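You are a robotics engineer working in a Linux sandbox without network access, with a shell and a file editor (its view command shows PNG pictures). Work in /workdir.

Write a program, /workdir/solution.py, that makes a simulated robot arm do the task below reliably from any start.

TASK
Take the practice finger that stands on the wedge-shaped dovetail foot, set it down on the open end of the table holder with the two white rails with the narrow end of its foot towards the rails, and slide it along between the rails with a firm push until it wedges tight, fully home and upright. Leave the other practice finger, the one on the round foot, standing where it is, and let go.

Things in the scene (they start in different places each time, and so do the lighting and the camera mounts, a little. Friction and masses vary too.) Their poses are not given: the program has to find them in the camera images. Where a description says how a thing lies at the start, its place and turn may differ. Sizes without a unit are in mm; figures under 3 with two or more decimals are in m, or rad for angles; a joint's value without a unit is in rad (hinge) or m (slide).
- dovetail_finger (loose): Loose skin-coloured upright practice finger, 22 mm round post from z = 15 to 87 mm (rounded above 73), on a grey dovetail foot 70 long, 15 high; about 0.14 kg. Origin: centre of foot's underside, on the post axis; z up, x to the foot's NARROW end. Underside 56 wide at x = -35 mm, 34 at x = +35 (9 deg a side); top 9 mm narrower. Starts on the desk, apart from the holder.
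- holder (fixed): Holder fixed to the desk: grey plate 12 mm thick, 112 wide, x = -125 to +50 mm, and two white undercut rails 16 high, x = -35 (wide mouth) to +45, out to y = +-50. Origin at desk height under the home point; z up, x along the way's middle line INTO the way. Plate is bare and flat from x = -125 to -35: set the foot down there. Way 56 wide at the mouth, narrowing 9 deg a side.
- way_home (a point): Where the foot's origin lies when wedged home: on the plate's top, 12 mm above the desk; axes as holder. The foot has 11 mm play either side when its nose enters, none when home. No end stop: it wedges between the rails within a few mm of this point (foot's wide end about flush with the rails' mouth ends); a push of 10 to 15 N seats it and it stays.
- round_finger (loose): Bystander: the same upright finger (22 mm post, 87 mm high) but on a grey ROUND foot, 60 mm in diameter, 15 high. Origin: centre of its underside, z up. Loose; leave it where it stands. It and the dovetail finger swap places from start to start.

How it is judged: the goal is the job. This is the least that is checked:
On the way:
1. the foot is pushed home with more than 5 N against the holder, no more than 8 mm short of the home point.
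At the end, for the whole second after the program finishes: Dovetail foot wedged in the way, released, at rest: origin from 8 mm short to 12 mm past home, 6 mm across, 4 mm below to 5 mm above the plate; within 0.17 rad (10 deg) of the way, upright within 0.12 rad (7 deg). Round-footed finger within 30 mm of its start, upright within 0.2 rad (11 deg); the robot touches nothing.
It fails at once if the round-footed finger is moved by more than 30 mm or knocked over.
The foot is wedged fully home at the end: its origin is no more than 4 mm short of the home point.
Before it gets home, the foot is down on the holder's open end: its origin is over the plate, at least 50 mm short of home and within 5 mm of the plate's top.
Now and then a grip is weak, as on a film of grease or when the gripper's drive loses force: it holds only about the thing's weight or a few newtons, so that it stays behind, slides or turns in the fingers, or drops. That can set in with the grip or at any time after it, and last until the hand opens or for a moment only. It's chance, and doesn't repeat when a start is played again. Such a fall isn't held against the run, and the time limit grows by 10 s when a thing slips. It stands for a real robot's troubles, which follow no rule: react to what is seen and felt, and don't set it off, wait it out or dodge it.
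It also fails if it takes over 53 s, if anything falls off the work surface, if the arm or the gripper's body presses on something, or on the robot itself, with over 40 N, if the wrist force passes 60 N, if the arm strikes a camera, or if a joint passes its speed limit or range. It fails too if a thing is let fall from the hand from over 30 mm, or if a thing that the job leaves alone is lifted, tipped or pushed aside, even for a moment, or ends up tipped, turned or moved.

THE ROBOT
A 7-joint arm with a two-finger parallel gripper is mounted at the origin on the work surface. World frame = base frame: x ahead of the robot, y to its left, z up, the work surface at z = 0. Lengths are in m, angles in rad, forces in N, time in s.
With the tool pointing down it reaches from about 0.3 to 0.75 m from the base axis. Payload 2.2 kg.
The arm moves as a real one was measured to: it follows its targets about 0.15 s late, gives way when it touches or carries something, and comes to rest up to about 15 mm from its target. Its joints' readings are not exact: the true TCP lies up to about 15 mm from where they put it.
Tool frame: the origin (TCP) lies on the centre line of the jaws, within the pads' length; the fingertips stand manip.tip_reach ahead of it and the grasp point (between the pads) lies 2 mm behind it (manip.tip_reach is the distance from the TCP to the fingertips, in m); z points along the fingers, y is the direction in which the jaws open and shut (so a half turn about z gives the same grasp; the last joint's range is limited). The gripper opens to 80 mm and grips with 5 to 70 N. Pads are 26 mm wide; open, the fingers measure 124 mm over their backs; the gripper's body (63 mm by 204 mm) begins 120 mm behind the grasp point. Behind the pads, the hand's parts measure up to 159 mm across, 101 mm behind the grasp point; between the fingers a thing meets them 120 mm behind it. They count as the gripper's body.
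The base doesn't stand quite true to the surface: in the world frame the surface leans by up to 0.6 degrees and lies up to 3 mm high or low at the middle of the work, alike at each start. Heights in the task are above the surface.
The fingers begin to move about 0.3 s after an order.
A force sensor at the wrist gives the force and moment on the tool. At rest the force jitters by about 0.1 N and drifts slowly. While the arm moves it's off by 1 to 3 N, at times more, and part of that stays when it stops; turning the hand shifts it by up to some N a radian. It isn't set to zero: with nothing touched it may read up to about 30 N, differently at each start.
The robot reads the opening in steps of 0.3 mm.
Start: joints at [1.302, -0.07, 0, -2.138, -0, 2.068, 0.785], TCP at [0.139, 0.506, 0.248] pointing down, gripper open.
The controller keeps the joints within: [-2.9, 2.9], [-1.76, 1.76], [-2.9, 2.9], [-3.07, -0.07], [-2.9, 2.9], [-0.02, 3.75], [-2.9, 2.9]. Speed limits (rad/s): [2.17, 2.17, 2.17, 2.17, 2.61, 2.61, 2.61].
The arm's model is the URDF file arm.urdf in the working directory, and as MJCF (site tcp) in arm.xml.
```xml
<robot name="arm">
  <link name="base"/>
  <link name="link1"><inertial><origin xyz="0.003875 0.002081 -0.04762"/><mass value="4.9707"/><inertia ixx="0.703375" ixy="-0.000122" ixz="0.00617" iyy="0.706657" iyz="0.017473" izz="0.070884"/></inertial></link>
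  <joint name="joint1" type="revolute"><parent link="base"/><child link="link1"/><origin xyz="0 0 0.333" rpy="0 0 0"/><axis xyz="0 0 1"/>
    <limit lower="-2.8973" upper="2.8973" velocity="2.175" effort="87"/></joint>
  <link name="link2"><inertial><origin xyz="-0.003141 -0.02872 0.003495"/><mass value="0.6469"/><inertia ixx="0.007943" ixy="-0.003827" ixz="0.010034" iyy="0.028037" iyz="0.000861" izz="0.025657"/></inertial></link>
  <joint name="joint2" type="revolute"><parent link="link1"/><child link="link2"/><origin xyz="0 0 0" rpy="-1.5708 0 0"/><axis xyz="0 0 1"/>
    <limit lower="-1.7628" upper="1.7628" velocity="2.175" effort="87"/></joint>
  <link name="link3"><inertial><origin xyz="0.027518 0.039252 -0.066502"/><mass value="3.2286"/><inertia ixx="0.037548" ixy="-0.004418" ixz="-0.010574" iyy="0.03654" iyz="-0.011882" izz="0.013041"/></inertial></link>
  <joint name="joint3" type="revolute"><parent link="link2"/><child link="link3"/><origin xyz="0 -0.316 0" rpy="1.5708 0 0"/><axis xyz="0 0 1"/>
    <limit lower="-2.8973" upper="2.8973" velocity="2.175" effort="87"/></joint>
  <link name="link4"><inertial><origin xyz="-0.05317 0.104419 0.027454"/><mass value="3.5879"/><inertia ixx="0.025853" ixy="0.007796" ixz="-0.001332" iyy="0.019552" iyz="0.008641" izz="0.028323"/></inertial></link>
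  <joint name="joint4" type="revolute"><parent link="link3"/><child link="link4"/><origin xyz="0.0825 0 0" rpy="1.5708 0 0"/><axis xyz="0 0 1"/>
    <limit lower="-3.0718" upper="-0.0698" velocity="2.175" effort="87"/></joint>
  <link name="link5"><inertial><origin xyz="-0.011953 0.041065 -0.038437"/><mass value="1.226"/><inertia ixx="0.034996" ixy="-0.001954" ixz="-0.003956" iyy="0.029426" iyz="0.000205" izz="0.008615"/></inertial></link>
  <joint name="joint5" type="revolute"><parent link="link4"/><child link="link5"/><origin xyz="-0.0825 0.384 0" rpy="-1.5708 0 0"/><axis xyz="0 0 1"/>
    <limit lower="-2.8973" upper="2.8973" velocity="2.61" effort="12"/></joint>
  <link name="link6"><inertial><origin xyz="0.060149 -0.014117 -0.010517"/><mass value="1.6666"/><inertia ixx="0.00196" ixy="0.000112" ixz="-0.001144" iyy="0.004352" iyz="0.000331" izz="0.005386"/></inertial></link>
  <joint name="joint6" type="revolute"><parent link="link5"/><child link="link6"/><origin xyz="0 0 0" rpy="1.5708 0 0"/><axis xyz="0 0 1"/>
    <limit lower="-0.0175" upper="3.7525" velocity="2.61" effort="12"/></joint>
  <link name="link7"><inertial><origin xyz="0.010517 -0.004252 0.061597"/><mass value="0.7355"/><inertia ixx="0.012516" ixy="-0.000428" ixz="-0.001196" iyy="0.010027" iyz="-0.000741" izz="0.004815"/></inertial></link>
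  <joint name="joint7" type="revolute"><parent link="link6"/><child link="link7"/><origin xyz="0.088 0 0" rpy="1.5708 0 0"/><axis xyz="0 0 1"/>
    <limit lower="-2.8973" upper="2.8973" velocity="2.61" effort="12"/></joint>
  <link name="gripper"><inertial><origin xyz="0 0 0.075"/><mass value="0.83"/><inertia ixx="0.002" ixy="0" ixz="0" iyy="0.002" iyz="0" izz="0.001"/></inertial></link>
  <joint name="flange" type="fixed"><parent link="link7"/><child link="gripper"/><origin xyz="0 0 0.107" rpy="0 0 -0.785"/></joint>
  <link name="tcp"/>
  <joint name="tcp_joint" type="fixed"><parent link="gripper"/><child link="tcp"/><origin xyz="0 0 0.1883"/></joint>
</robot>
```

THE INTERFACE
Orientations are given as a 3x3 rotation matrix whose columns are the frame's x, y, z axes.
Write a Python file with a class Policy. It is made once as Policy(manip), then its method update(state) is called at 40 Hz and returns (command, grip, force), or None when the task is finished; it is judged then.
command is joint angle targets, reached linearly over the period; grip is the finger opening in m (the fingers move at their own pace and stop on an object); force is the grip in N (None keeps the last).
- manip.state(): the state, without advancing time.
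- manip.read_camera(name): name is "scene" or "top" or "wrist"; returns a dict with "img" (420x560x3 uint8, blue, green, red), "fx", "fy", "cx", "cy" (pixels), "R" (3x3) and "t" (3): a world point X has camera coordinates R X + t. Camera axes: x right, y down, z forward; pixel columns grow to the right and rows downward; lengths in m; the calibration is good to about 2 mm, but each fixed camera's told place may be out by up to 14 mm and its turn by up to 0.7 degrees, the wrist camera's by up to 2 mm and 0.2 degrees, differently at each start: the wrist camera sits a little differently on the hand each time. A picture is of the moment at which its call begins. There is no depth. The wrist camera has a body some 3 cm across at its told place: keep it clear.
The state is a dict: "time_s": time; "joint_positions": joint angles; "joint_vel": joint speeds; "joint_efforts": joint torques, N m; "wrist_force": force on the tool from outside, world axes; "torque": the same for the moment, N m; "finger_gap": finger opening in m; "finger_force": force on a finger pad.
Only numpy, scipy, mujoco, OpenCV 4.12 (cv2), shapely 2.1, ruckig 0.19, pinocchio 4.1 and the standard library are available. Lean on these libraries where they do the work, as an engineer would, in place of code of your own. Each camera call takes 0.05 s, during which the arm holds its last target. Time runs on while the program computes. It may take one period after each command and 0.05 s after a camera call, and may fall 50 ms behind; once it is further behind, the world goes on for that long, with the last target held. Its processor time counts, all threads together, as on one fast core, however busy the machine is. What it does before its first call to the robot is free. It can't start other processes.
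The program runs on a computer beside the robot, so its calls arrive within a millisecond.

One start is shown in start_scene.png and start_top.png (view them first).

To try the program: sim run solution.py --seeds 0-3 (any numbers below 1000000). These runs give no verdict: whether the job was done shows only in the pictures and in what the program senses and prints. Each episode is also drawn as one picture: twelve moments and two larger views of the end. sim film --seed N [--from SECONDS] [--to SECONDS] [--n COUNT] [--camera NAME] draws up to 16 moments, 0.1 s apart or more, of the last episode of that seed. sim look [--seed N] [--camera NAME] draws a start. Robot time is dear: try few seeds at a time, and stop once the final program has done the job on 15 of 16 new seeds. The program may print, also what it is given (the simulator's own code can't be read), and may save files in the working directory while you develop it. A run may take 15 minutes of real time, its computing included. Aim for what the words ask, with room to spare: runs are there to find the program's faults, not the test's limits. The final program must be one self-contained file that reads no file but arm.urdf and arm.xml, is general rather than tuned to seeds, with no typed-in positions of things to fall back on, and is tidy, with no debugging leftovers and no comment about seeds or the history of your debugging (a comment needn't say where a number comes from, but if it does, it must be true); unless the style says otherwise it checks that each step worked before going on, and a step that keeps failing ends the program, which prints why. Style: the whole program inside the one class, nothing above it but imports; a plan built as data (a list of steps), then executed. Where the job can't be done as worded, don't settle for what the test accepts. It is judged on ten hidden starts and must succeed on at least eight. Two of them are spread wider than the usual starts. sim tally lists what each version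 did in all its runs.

```bash
cd /workdir; ls -la; cat arm.xml; sim --help; nproc
```

View /workdir/start_scene.png

View /workdir/start_top.png

```text
total 604
drwxr-xr-x  3 agent agent   4096 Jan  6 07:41 .
drwxr-xr-x 23 root  root    4096 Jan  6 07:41 ..
-rw-r--r--  1 agent agent   3568 Jan  1  1970 arm.urdf
-rw-r--r--  1 agent agent   2539 Jan  1  1970 arm.xml
drwxr-xr-x  2 agent agent   4096 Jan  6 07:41 pics
-rw-r--r--  1 agent agent 318986 Jan  1  1970 start_scene.png
-rw-r--r--  1 agent agent 276665 Jan  1  1970 start_top.png
<mujoco model="arm">
  <compiler angle="radian" eulerseq="XYZ"/>
  <worldbody>
    <body name="link1" pos="0 0 0.333" euler="0 0 0">
      <joint name="joint1" axis="0 0 1" range="-2.8973 2.8973" armature="0.178"/>
      <inertial pos="0.003875 0.002081 -0.04762" mass="4.9707" fullinertia="0.703375 0.706657 0.070884 -0.000122 0.00617 0.017473"/>
      <body name="link2" pos="0 0 0" euler="-1.5708 0 0">
        <joint name="joint2" axis="0 0 1" range="-1.7628 1.7628" armature="0.224"/>
        <inertial pos="-0.003141 -0.02872 0.003495" mass="0.6469" fullinertia="0.007943 0.028037 0.025657 -0.003827 0.010034 0.000861"/>
        <body name="link3" pos="0 -0.316 0" euler="1.5708 0 0">
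          <joint name="joint3" axis="0 0 1" range="-2.8973 2.8973" armature="0.163"/>
          <inertial pos="0.027518 0.039252 -0.066502" mass="3.2286" fullinertia="0.037548 0.03654 0.013041 -0.004418 -0.010574 -0.011882"/>
          <body name="link4" pos="0.0825 0 0" euler="1.5708 0 0">
            <joint name="joint4" axis="0 0 1" range="-3.0718 -0.0698" armature="0.0147"/>
            <inertial pos="-0.05317 0.104419 0.027454" mass="3.5879" fullinertia="0.025853 0.019552 0.028323 0.007796 -0.001332 0.008641"/>
            <body name="link5" pos="-0.0825 0.384 0" euler="-1.5708 0 0">
              <joint name="joint5" axis="0 0 1" range="-2.8973 2.8973" armature="0.0793"/>
              <inertial pos="-0.011953 0.041065 -0.038437" mass="1.226" fullinertia="0.034996 0.029426 0.008615 -0.001954 -0.003956 0.000205"/>
              <body name="link6" pos="0 0 0" euler="1.5708 0 0">
                <joint name="joint6" axis="0 0 1" range="-0.0175 3.7525" armature="0.0414"/>
                <inertial pos="0.060149 -0.014117 -0.010517" mass="1.6666" fullinertia="0.00196 0.004352 0.005386 0.000112 -0.001144 0.000331"/>
                <body name="link7" pos="0.088 0 0" euler="1.5708 0 0">
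                  <joint name="joint7" axis="0 0 1" range="-2.8973 2.8973" armature="0.0268"/>
                  <inertial pos="0.010517 -0.004252 0.061597" mass="0.7355" fullinertia="0.012516 0.010027 0.004815 -0.000428 -0.001196 -0.000741"/>
                  <body name="gripper" pos="0 0 0.107" euler="0 0 -0.785">
                    <inertial pos="0 0 0.075" mass="0.83" diaginertia="0.002 0.002 0.001"/>
                    <site name="tcp" pos="0 0 0.1883"/>
                  </body>
                </body>
              </body>
            </body>
          </body>
        </body>
      </body>
    </body>
  </worldbody>
</mujoco>usage: sim [-h] {run,look,film,tally} ...

positional arguments:
  {run,look,film,tally}

options:
  -h, --help            show this help message and exit
4
```

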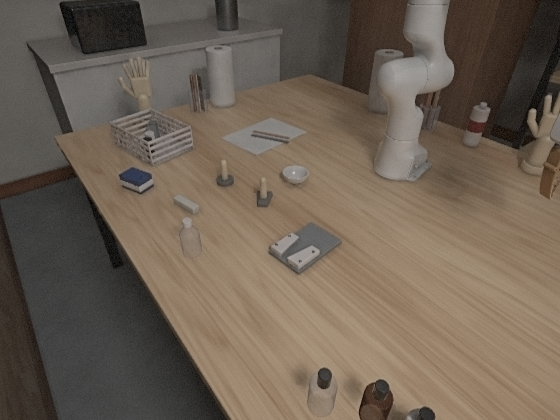

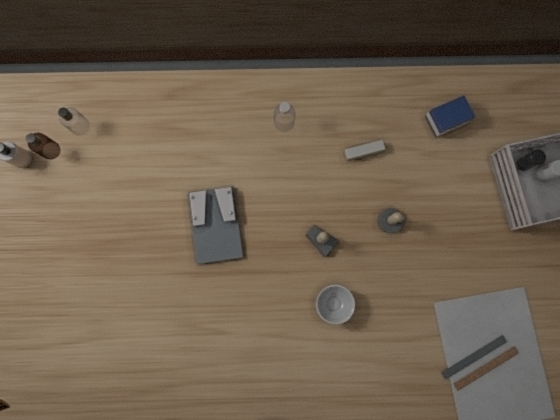

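```bash
cd /workdir; for c in run look film tally; do sim $c --help; done; for s in 1 2 3 4 5 6 7 8; do sim look --seed $s --camera top; done; sim look --seed 1 --camera wrist; ls pics; which python python3; python3 -c "import cv2,mujoco,pinocchio,ruckig;print('ok')"
```

```text
usage: sim run [-h] [--seeds SEEDS] [--film] program

positional arguments:
  program

options:
  -h, --help     show this help message and exit
  --seeds SEEDS
  --film
usage: sim look [-h] [--seed SEED] [--camera CAMERA]

options:
  -h, --help       show this help message and exit
  --seed SEED
  --camera CAMERA
usage: sim film [-h] [--seed SEED] [--from START] [--to STOP] [--n N]
                [--camera CAMERA]

options:
  -h, --help       show this help message and exit
  --seed SEED
  --from START
  --to STOP
  --n N
  --camera CAMERA
usage: sim tally [-h] [program]

positional arguments:
  program

options:
  -h, --help  show this help message and exit
picture: /workdir/pics/look_1.png
picture: /workdir/pics/look_2.png
picture: /workdir/pics/look_3.png
picture: /workdir/pics/look_4.png
picture: /workdir/pics/look_5.png
picture: /workdir/pics/look_6.png
picture: /workdir/pics/look_7.png
picture: /workdir/pics/look_8.png
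picture: /workdir/pics/look_9.png
look_1.png
look_2.png
look_3.png
look_4.png
look_5.png
look_6.png
look_7.png
look_8.png
look_9.png
/bin/python
/bin/python3
ok
```

```bash
cd /workdir; python -c "
import cv2,numpy as np
I=[cv2.imread(f'pics/look_{i}.png') for i in range(1,10)]
print([i.shape for i in I])
cv2.imwrite('m.png',np.vstack([np.hstack(I[i:i+3]) for i in (0,3,6)]))"
```

View /workdir/m.png

```text
[(420, 560, 3), (420, 560, 3), (420, 560, 3), (420, 560, 3), (420, 560, 3), (420, 560, 3), (420, 560, 3), (420, 560, 3), (420, 560, 3)]
```

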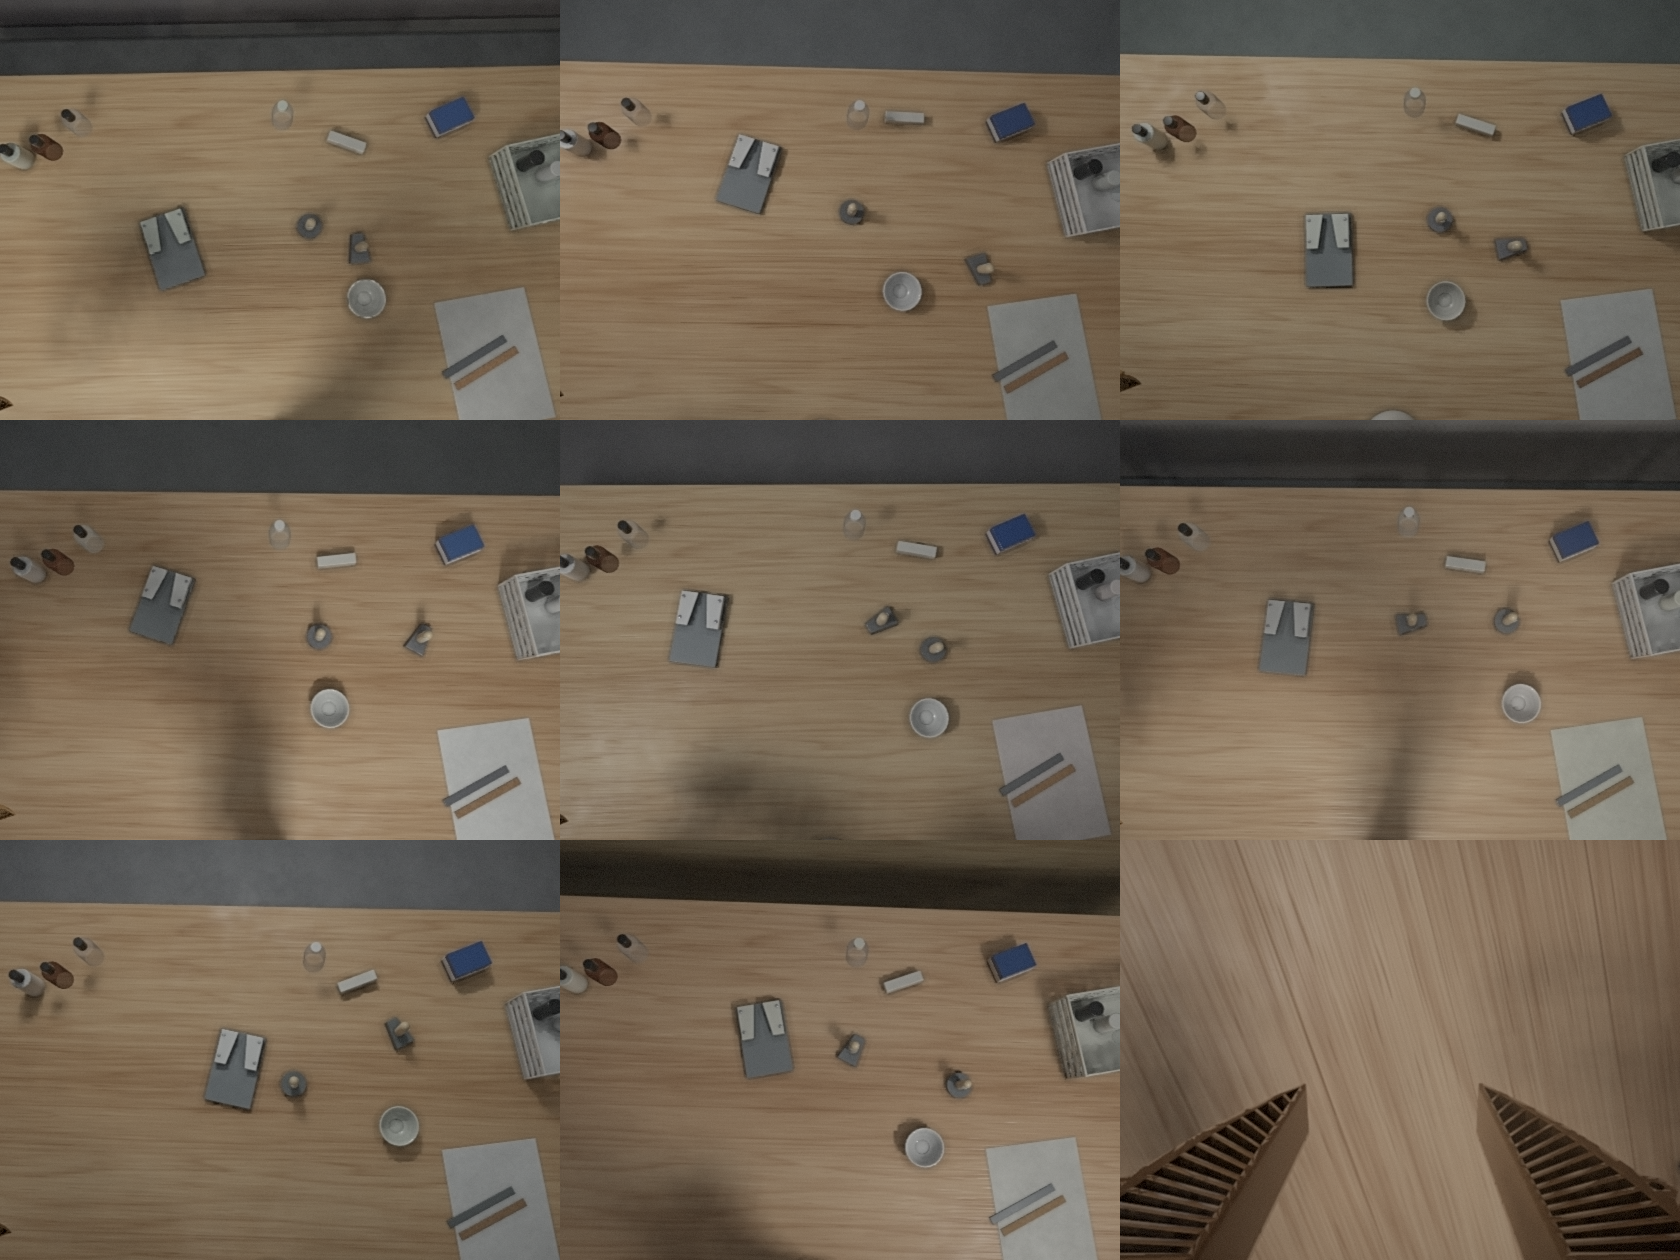

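```bash
cd /workdir; mkdir -p data; cat > probe0.py <<'E'
import numpy as np, pickle, time, os
class Policy:
    def __init__(s,m):
        s.m=m
        print([a for a in dir(m) if not a.startswith('_')], m.tip_reach)
        d={n:m.read_camera(n) for n in('scene','top','wrist')}
        d['state']=m.state()
        print(d['state'])
        pickle.dump(d,open(f'/workdir/data/start_{int(time.time()*1000)}.pkl','wb'))
        for n in('scene','top','wrist'):
            c=d[n];print(n,c['fx'],c['fy'],c['cx'],c['cy'],np.round(c['R'],3),-np.array(c['R']).T@c['t'])
    def update(s,st): return None
E
sim run probe0.py --seeds 1-2; ls data
```

```text
seed 1: ran (1.45 s)
  peaks (forces smoothed over 0.04 s; joint_speed as a share of its limit): {'wrist_N': 0.03, 'joint_speed': 0.0}
  printed:
    ['IKError', 'read_camera', 'state', 'tip_reach'] 0.017
    {'time_s': 0.15, 'joint_positions': array([ 1.30198887e+00, -7.09520020e-02,  3.24111685e-06, -2.13958712e+00,
           -7.12543299e-06,  2.06792299e+00,  7.85000226e-01]), 'joint_vel': array([ 0.00044321, -0.0012789 , -0.00029308,  0.00042084,  0.00105573,
            0.00059461,  0.00052894]), 'joint_efforts': array([ -0.0905562 , -27.82869408,  -0.17060257,  22.82073329,
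             0.56131667,   2.43849931,   0.05234402]), 'wrist_force': array([  2.59888448, -15.72928895,  -7.20872996]), 'torque': array([-0.19332406,  0.04751459, -0.18605365]), 'finger_force': 0.0, 'finger_gap': 0.080598}
    scene 369.60268819446753 369.60268819446753 271.37372030737436 212.84082363964697 [[-0.791  0.612  0.011]
     [ 0.37   0.492 -0.788]
     [-0.488 -0.619 -0.615]] [1.03928491 0.6289769  0.65336162]
    top 495.5541783667977 495.5541783667977 277.2180826600832 213.56383255236128 [[-0.02  -1.    -0.011]
     [-0.989  0.021 -0.146]
     [ 0.146  0.008 -0.989]] [ 0.36493079 -0.014932    1.18772592]
    wrist 420.5188449321053 420.5188449321053 283.3197813745406 209.4620285457149 [[ 0.964 -0.266 -0.   ]
     [-0.257 -0.929  0.266]
     [-0.071 -0.256 -0.964]] [0.16357296 0.5797728  0.41609595]
seed 2: ran (1.45 s)
  peaks (forces smoothed over 0.04 s; joint_speed as a share of its limit): {'wrist_N': 0.03, 'joint_speed': 0.0}
  printed:
    ['IKError', 'read_camera', 'state', 'tip_reach'] 0.017
    {'time_s': 0.15, 'joint_positions': array([ 1.30202253e+00, -7.09433612e-02,  2.00459240e-05, -2.13960366e+00,
            5.05670428e-06,  2.06790683e+00,  7.85023674e-01]), 'joint_vel': array([-0.00191718,  0.0018896 ,  0.00096614,  0.00107112, -0.00118588,
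            0.00043263, -0.00215773]), 'joint_efforts': array([ -0.09155111, -27.82843527,  -0.16774593,  22.81977249,
             0.55741748,   2.43649459,   0.04711327]), 'wrist_force': array([ -0.6950511 ,  -6.14093948, -24.02705938]), 'torque': array([ 0.19121601,  0.33587908, -0.10465878]), 'finger_force': 0.0, 'finger_gap': 0.080598}
    scene 369.60268819446753 369.60268819446753 271.37372030737436 212.84082363964697 [[-0.798  0.603 -0.013]
     [ 0.377  0.482 -0.791]
     [-0.47  -0.636 -0.612]] [1.04882564 0.66423504 0.67483737]
    top 495.5541783667977 495.5541783667977 277.2180826600832 213.56383255236128 [[ 0.011 -1.     0.022]
     [-0.989 -0.014 -0.144]
     [ 0.145 -0.02  -0.989]] [ 0.38325306 -0.00233136  1.2035323 ]
    wrist 420.5188449321053 420.5188449321053 283.3197813745406 209.4620285457149 [[ 0.964 -0.266 -0.   ]
     [-0.257 -0.929  0.266]
     [-0.071 -0.256 -0.964]] [0.16357614 0.57977128 0.41609792]
2 run
start_1799221391135.pkl
start_1799221391235.pkl
```

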